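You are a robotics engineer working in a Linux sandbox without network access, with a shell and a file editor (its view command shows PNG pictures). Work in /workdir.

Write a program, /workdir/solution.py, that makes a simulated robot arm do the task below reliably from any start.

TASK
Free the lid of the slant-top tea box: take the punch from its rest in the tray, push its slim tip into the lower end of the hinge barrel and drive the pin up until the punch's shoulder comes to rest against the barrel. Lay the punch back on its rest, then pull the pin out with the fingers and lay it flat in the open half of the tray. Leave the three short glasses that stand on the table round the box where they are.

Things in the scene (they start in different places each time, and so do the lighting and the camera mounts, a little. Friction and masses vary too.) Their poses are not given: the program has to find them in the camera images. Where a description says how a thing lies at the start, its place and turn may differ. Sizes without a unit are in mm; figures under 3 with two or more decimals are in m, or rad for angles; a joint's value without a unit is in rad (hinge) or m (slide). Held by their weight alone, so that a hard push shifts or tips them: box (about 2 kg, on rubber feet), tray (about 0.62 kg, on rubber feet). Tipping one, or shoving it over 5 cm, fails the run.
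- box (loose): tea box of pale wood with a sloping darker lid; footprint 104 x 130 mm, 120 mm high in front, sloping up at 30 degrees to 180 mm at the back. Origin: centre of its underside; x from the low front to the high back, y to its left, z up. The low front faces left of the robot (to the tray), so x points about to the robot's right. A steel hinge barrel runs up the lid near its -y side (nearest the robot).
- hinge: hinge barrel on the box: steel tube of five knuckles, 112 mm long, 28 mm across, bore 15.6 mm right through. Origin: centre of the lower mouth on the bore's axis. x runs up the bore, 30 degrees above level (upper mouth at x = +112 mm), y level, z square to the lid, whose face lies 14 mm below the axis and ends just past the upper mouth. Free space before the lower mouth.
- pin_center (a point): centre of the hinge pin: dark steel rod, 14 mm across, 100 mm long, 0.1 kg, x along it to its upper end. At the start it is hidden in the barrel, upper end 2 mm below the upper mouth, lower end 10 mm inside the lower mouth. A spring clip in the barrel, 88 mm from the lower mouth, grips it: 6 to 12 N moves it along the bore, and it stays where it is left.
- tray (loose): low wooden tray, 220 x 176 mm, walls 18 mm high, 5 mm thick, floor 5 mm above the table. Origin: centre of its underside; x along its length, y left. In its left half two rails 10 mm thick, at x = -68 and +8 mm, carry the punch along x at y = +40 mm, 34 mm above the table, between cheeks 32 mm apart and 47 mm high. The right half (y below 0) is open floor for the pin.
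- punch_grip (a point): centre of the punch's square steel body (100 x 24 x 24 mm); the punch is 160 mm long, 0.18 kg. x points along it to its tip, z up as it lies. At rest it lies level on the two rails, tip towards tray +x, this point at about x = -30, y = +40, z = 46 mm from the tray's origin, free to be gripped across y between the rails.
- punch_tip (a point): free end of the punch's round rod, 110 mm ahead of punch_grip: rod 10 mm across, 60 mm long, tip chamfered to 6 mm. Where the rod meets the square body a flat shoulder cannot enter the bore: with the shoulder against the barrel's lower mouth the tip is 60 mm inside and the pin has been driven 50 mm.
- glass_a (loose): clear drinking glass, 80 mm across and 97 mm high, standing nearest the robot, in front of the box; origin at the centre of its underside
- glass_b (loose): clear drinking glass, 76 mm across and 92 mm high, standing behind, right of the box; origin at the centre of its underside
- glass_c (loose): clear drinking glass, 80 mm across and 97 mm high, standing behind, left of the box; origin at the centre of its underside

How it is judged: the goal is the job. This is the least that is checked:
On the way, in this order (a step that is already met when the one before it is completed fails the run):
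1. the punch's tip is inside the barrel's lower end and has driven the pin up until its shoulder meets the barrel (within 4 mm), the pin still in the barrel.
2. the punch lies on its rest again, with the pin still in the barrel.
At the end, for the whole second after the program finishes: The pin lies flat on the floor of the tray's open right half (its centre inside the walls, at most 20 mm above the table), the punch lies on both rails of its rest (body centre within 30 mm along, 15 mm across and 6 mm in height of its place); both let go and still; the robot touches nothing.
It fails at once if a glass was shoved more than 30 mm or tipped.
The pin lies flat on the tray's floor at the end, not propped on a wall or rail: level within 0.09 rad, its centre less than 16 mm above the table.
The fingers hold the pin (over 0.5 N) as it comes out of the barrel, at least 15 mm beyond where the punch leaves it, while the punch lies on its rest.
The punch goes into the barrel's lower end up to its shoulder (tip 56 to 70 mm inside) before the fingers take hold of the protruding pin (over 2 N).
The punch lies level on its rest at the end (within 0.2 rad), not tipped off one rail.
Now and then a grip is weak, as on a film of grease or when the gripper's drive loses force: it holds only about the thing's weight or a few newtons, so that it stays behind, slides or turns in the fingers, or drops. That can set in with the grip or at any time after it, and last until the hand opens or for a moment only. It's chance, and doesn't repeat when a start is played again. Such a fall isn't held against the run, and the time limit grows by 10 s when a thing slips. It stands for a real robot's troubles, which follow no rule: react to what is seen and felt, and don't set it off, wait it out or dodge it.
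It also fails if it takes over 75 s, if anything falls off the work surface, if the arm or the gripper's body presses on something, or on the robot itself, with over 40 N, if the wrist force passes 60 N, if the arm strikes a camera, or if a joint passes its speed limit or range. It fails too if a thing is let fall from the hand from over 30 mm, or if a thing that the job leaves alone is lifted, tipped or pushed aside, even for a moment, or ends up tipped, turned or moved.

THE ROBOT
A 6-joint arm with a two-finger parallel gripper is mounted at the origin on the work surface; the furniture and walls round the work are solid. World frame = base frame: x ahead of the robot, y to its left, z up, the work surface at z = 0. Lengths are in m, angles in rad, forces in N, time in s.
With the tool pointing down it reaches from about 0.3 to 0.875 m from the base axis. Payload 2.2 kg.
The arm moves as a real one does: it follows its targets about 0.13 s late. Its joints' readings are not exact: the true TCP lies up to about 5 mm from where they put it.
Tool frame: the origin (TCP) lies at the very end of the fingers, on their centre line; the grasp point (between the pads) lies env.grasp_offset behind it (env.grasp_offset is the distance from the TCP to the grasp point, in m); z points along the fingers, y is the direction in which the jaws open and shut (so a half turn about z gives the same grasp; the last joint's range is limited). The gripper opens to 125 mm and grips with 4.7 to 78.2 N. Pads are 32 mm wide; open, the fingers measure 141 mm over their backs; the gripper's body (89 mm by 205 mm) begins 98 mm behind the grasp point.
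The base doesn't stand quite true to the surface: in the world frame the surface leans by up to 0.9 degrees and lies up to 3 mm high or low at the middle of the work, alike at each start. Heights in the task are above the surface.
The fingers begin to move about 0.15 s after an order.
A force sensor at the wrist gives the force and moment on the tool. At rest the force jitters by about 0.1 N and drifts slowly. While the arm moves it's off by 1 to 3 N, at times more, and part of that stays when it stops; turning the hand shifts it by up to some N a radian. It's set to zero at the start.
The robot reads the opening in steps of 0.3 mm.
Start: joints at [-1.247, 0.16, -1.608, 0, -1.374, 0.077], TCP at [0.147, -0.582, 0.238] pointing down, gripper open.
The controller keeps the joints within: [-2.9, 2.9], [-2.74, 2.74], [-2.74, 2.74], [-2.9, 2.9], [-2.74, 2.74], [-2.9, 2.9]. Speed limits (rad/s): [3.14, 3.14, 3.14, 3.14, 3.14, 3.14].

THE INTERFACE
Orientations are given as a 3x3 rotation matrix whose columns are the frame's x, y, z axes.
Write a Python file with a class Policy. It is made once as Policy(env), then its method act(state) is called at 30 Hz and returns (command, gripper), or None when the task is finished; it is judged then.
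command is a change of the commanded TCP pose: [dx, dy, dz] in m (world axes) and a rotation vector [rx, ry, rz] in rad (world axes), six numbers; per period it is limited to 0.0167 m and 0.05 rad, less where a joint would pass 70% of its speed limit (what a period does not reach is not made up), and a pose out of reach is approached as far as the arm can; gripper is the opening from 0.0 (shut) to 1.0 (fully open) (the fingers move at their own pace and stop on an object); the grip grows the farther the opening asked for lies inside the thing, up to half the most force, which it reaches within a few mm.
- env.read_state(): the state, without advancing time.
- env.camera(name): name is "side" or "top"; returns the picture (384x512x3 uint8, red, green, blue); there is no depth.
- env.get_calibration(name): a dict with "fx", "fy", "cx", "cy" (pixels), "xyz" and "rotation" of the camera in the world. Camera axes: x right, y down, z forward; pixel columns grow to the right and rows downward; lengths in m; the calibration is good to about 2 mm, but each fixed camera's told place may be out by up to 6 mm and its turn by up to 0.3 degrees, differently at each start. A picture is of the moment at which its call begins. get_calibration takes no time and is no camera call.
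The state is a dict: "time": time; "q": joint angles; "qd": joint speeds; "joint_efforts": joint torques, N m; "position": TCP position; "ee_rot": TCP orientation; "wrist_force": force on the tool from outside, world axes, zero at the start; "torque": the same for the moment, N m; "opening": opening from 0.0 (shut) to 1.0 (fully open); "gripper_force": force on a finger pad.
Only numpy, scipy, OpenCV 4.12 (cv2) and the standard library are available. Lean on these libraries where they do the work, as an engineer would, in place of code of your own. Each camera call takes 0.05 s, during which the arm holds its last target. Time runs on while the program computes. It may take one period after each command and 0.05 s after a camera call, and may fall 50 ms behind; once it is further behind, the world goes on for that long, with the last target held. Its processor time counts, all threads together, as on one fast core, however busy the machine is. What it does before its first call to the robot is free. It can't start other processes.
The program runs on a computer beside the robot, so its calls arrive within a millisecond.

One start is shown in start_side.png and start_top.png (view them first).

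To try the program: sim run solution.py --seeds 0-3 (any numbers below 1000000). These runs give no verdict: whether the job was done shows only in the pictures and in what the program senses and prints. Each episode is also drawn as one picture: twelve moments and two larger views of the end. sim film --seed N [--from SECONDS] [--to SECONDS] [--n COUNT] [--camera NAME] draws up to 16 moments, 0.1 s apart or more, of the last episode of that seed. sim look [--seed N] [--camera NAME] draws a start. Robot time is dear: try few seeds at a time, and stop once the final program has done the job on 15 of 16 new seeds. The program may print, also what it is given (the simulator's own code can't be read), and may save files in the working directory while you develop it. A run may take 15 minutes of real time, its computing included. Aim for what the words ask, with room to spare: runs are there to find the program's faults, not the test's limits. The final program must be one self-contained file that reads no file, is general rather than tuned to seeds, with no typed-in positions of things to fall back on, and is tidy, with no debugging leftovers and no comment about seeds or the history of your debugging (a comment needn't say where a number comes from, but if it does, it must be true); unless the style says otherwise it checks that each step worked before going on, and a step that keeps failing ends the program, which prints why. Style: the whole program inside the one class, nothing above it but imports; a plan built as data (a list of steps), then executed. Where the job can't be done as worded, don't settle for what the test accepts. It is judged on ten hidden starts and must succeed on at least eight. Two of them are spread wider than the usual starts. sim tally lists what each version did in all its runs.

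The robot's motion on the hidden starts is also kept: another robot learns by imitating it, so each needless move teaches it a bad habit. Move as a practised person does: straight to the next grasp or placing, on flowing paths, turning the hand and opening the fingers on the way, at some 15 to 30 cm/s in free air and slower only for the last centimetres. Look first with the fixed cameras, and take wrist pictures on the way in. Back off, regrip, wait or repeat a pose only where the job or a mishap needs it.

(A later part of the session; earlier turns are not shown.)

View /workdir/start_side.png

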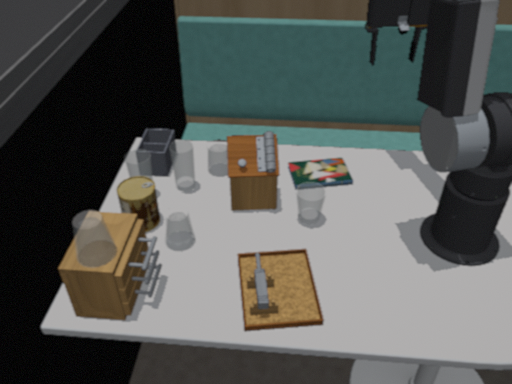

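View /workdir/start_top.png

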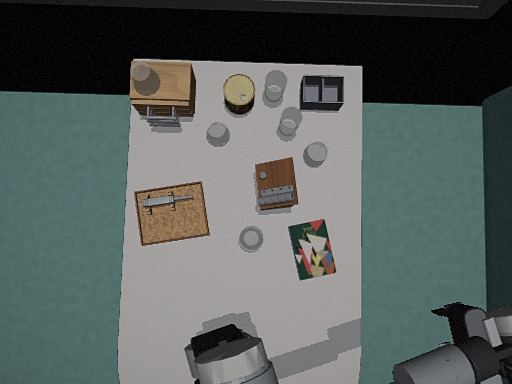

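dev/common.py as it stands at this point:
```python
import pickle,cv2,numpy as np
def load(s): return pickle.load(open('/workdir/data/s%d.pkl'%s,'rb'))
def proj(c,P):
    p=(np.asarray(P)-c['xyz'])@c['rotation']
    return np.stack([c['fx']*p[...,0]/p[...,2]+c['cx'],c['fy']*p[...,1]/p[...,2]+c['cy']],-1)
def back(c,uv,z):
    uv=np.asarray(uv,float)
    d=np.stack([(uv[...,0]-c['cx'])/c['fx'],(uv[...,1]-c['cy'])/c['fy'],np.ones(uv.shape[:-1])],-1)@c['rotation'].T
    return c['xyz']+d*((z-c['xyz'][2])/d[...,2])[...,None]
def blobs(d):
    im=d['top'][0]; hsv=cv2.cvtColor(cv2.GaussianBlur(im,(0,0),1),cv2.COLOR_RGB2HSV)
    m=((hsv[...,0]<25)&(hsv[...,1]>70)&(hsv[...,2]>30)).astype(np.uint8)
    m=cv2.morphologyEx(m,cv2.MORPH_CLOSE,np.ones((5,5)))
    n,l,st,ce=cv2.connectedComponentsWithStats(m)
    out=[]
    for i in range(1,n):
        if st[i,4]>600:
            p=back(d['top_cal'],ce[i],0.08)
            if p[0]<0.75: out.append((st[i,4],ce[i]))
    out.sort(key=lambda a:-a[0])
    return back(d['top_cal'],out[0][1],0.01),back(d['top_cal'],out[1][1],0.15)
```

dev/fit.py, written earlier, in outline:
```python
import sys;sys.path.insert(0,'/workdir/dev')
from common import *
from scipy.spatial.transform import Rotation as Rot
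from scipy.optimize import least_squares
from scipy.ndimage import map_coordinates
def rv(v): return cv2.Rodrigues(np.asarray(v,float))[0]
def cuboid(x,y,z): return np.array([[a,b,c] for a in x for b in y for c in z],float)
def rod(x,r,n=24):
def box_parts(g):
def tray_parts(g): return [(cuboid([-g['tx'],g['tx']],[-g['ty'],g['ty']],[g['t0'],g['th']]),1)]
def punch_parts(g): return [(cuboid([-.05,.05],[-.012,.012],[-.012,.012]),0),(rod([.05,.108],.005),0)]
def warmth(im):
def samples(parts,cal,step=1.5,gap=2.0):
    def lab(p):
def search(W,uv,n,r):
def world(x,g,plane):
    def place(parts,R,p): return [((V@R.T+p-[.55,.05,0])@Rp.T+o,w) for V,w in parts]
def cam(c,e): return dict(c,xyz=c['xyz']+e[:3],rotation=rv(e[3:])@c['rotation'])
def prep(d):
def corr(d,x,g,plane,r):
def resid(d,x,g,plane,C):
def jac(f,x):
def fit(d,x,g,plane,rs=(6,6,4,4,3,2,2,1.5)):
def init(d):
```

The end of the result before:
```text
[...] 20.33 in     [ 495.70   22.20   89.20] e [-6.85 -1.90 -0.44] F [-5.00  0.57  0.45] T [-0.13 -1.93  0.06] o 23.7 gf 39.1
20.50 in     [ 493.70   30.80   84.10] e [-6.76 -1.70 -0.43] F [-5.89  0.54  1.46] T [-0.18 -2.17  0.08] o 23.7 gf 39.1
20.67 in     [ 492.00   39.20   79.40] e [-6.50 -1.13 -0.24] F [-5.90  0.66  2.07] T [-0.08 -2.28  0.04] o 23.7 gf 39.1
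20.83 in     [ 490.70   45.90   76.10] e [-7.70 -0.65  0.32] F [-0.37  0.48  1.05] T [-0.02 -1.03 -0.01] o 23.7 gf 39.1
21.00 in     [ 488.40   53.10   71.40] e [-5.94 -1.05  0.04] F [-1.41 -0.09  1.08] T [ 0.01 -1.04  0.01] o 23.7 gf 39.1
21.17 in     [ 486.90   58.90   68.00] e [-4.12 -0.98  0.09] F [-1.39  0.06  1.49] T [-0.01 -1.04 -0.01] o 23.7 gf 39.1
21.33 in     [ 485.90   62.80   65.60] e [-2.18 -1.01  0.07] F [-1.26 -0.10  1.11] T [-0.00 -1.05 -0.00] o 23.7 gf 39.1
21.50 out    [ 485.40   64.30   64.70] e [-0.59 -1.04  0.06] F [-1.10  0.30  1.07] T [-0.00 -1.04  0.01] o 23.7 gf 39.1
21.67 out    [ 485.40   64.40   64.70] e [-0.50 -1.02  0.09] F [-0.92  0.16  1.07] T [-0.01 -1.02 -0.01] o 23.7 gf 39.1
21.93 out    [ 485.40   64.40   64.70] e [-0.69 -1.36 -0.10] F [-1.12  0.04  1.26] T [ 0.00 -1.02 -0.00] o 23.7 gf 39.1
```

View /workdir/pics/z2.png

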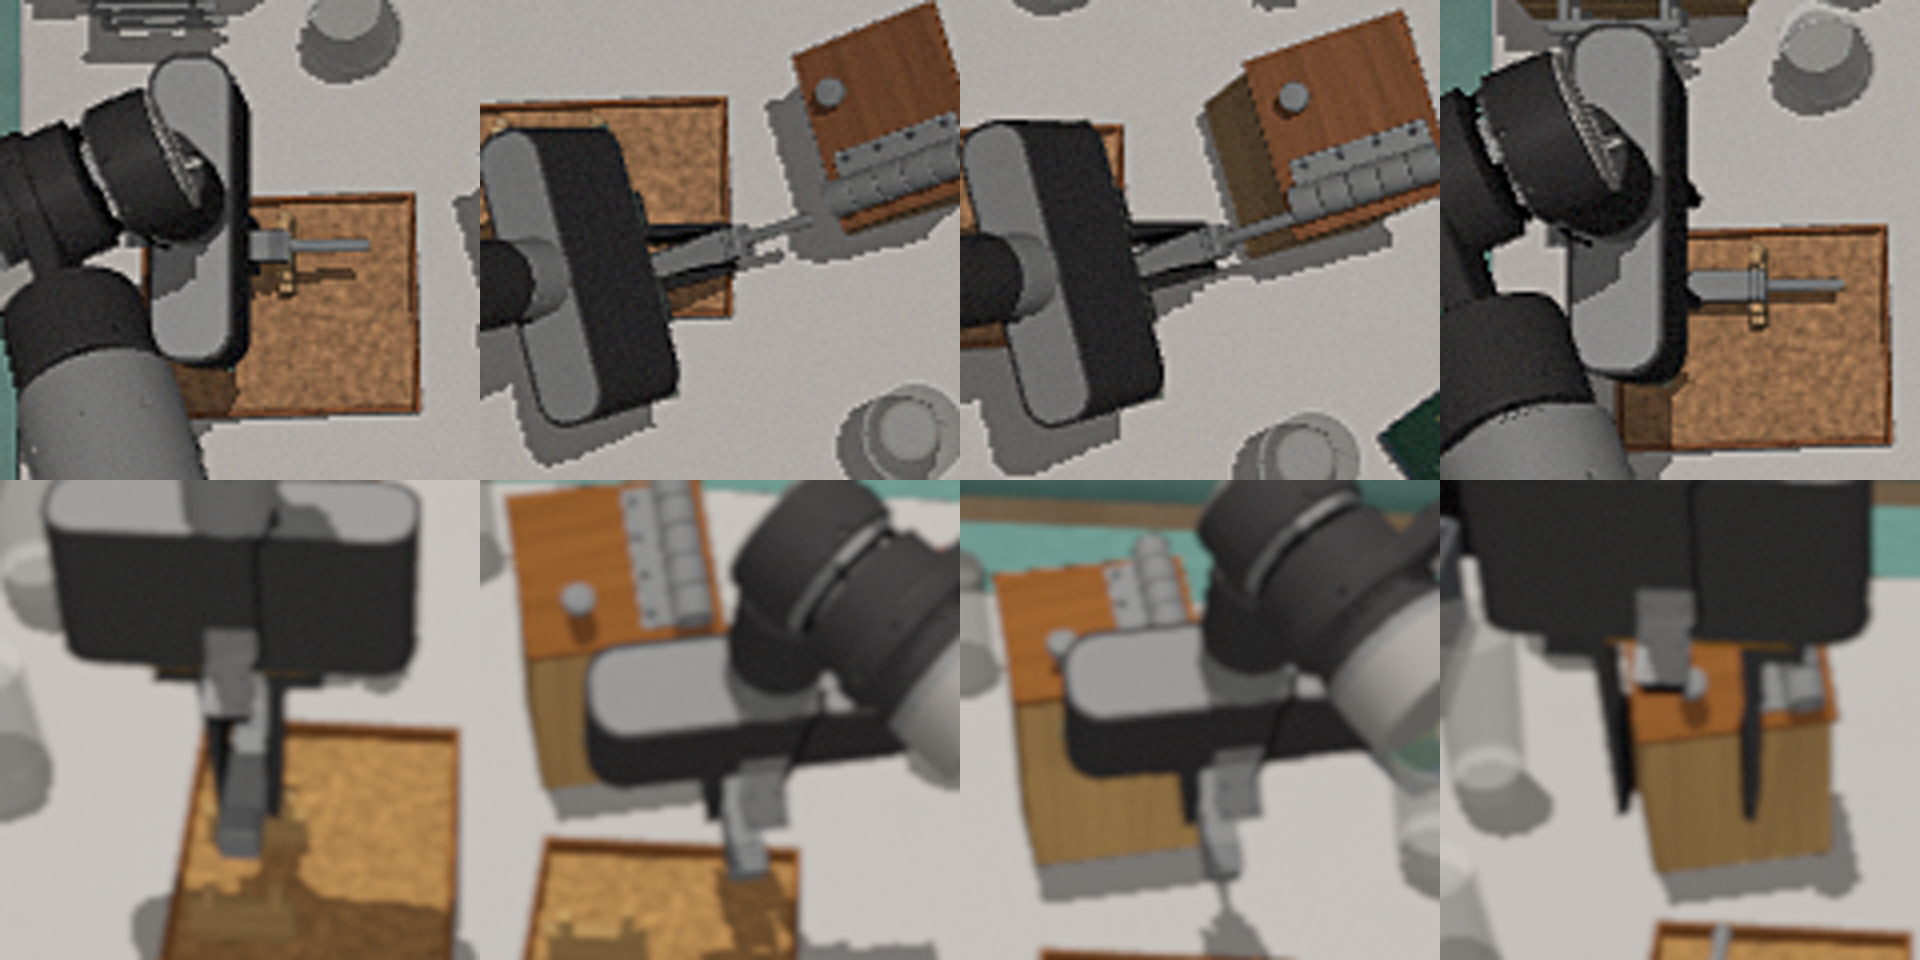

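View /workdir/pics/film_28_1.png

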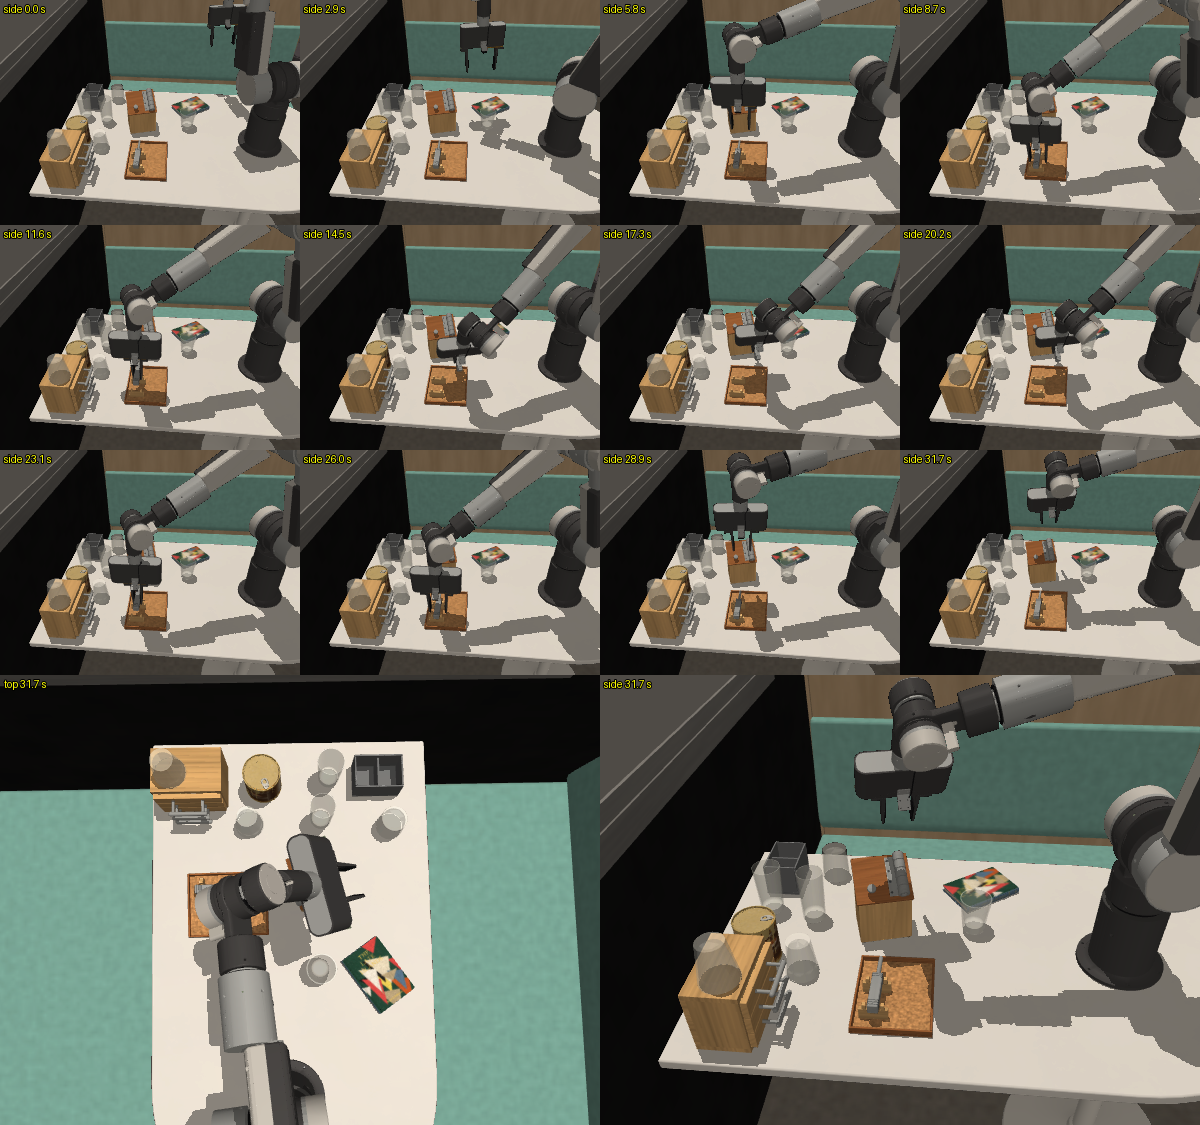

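```bash
cd /workdir; cat > dev/chroma.py <<'E'
import sys;sys.path.insert(0,'/workdir/dev')
from common import *
o=[]
for f,tag in(('e1_0','pre2'),('e1_0','in'),('e1_1','pre2'),('e1_1','pre1')):
  r=pickle.load(open('/workdir/data/%s.pkl'%f,'rb'))
  s=[s for s in r['shots'] if s['tag']==tag][0];c=[]
  for n in('top','side'):
    im=r['d'][n][0].astype(np.float32);px=im[100:300,150:350].reshape(-1,3)
    q=np.ptp(px,axis=1)/(px.max(1)+1); w=np.median(px[(q<.15)&(px.max(1)>90)],0)
    im=cv2.GaussianBlur(s[n].astype(np.float32)/w,(0,0),.6);ch=(im[...,0]-im[...,2])/(im[...,0]+im[...,2]+.2)
    im=np.clip(128-ch*2000,0,255).astype(np.uint8)
    u,v=proj(r['d'][n+'_cal'],s[n+'_st']['position']).astype(int);h=60
    c.append(cv2.resize(im[v-h:v+h,u-h:u+h],None,fx=4,fy=4,interpolation=cv2.INTER_CUBIC))
  o.append(np.vstack(c))
cv2.imwrite('/workdir/pics/z1.png',np.hstack(o))
E
python3 dev/chroma.py
python3 - <<'E'
import sys;sys.path.insert(0,'/workdir/dev')
from common import *
r=pickle.load(open('/workdir/data/e1_0.pkl','rb'));r1=pickle.load(open('/workdir/data/e1_1.pkl','rb'))
cv2.imwrite('pics/z2.png',cv2.resize(np.vstack([np.hstack([s[n] for n in('top','side')]) for s in (r['shots'][0],r1['shots'][1])])[:,:,::-1],None,fx=2,fy=2,interpolation=cv2.INTER_CUBIC))
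E
```

View /workdir/pics/z1.png

View /workdir/pics/z2.png

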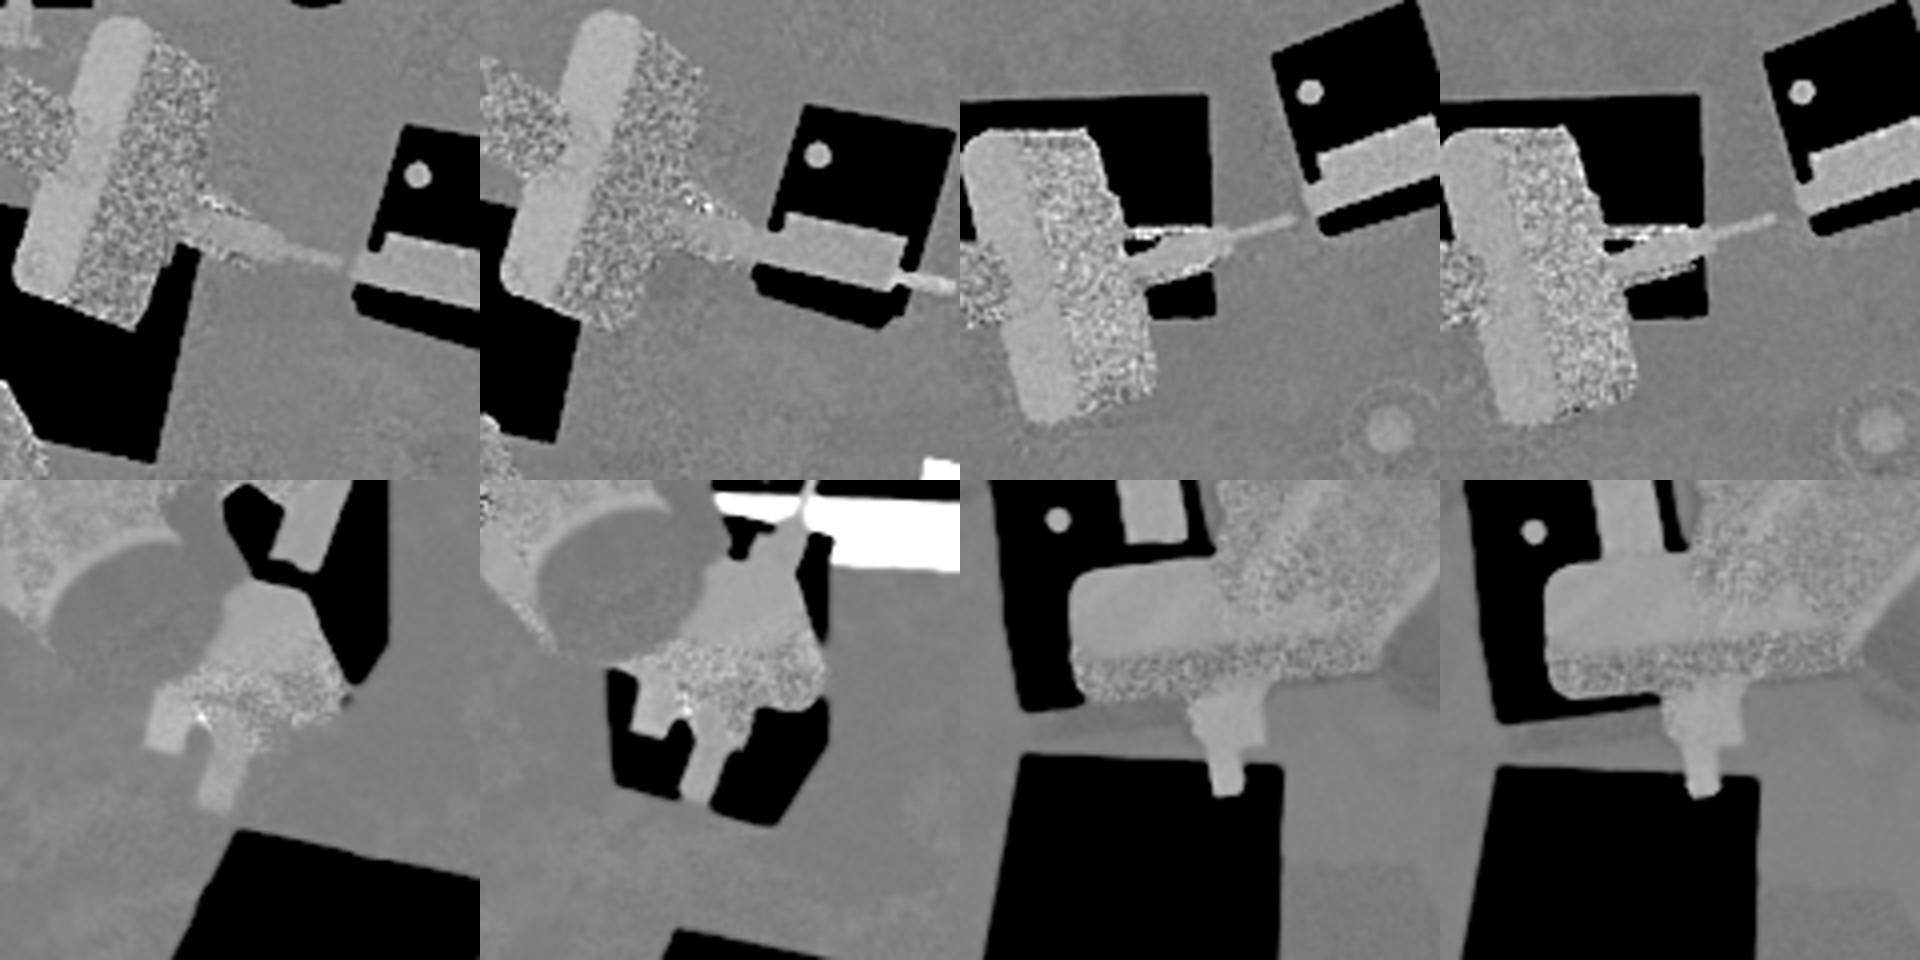

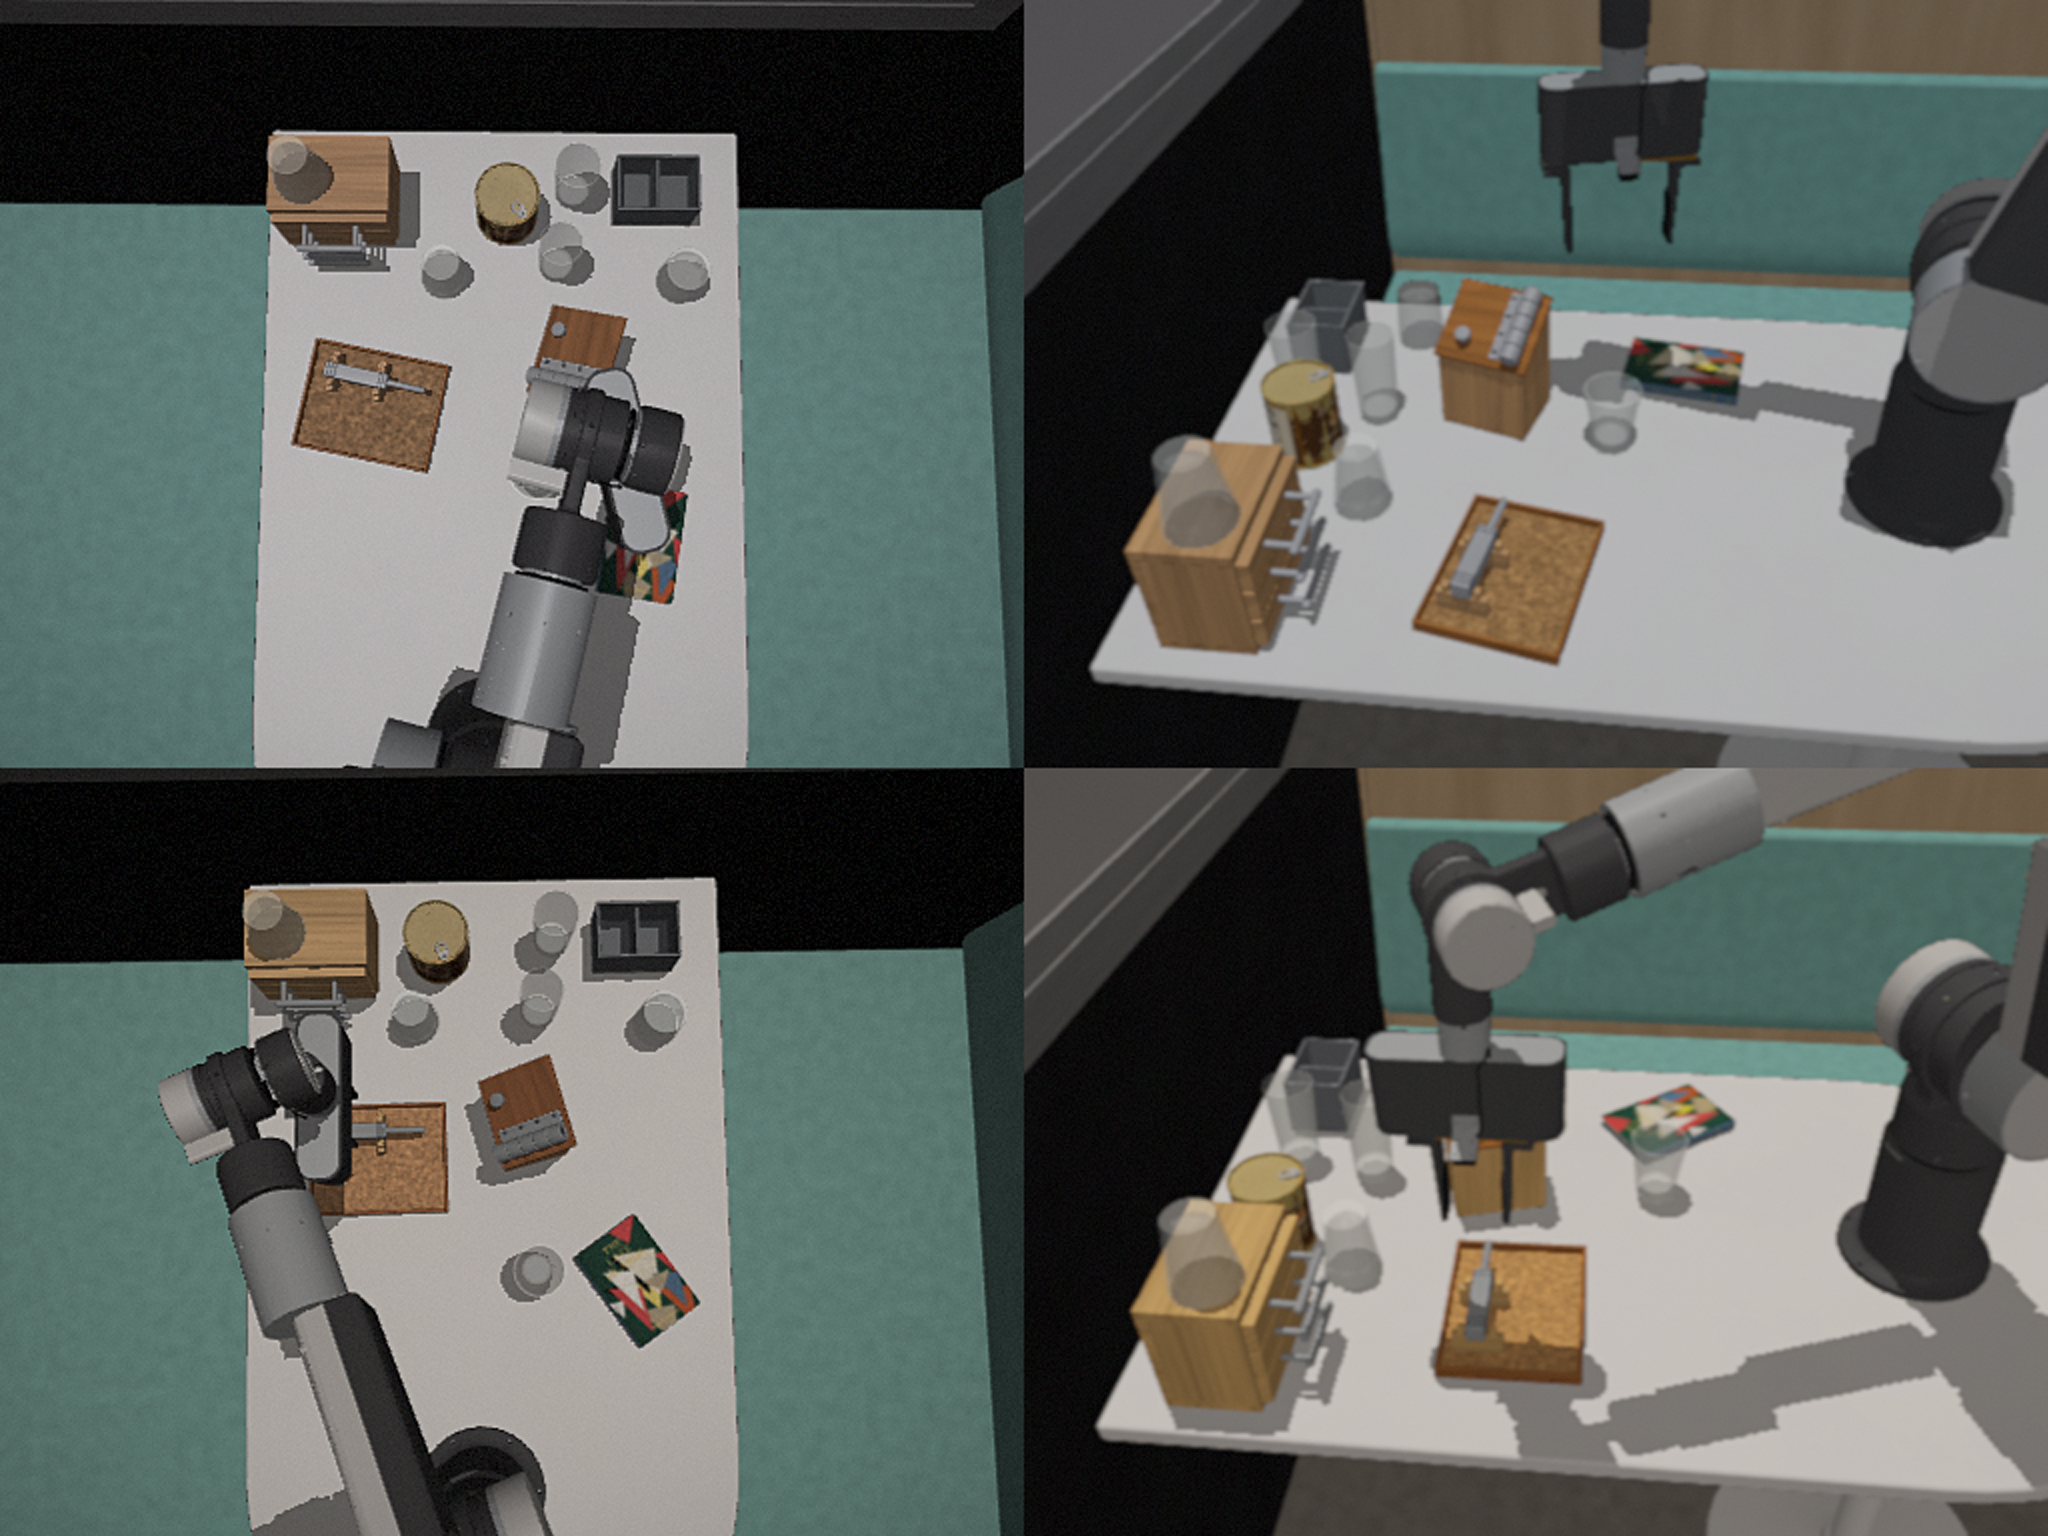

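```bash
cd /workdir; cat > dev/ov.py <<'E'
import sys;sys.path.insert(0,'/workdir/dev')
from fit import *
H0=dict(by=.1025,bx=.030,r=.025,z0=-.125,z1=-.21,fw=.016,fw1=.016,ft=.008,ft1=.012,tip=0,fz=-.10,x0=0.)
def hand_parts(h,o):
    a=np.linspace(0,np.pi/2,5);ring=np.array([[sx*(h['bx']-h['r']+h['r']*np.cos(t)),sy*(h['by']-h['r']+h['r']*np.sin(t))] for sx in(-1,1) for sy in(-1,1) for t in a])+[h['x0'],0]
    body=np.vstack([np.c_[ring,np.full(len(ring),z)] for z in(h['z0'],h['z1'])])
    return [(body,1)]+[(np.vstack([cuboid([-h['fw'],h['fw']],[s*o/2,s*(o/2+h['ft'])],[h['tip']]),cuboid([-h['fw1'],h['fw1']],[s*o/2,s*(o/2+h['ft1'])],[h['fz']])]),1) for s in(-1,1)]
if __name__=='__main__':
  o=[]
  for f,tag in(('e1_0','b'),('e1_0','pin'),('e1_1','pre2')):
    r=pickle.load(open('/workdir/data/%s.pkl'%f,'rb'))
    s=[s for s in r['shots'] if s['tag']==tag][0];c=[];Z=7
    for k,n in enumerate(('top','side')):
        st=s[n+'_st'];cal=cam(r['d'][n+'_cal'],r['x'][9+6*k:15+6*k])
        im=cv2.resize((255*(s[n][:,:,::-1]/255)**.6).astype(np.uint8),None,fx=Z,fy=Z,interpolation=cv2.INTER_CUBIC)
        for V,_ in hand_parts(H0,st['opening']*.125):
            cv2.polylines(im,[cv2.convexHull(np.round((proj(cal,V@st['ee_rot'].T+st['position'])+.5)*Z-.5).astype(np.int32))],True,(0,255,0),1)
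        u,v=(Z*proj(cal,st['position']-.1*st['ee_rot'][:,2])).astype(int);h=60*Z
        c.append(cv2.copyMakeBorder(im,h,h,h,h,0)[v:v+2*h,u:u+2*h])
    o.append(np.vstack(c))
  cv2.imwrite('/workdir/pics/z1.png',np.hstack(o))
E
python3 dev/ov.py
```

View /workdir/pics/z1.png

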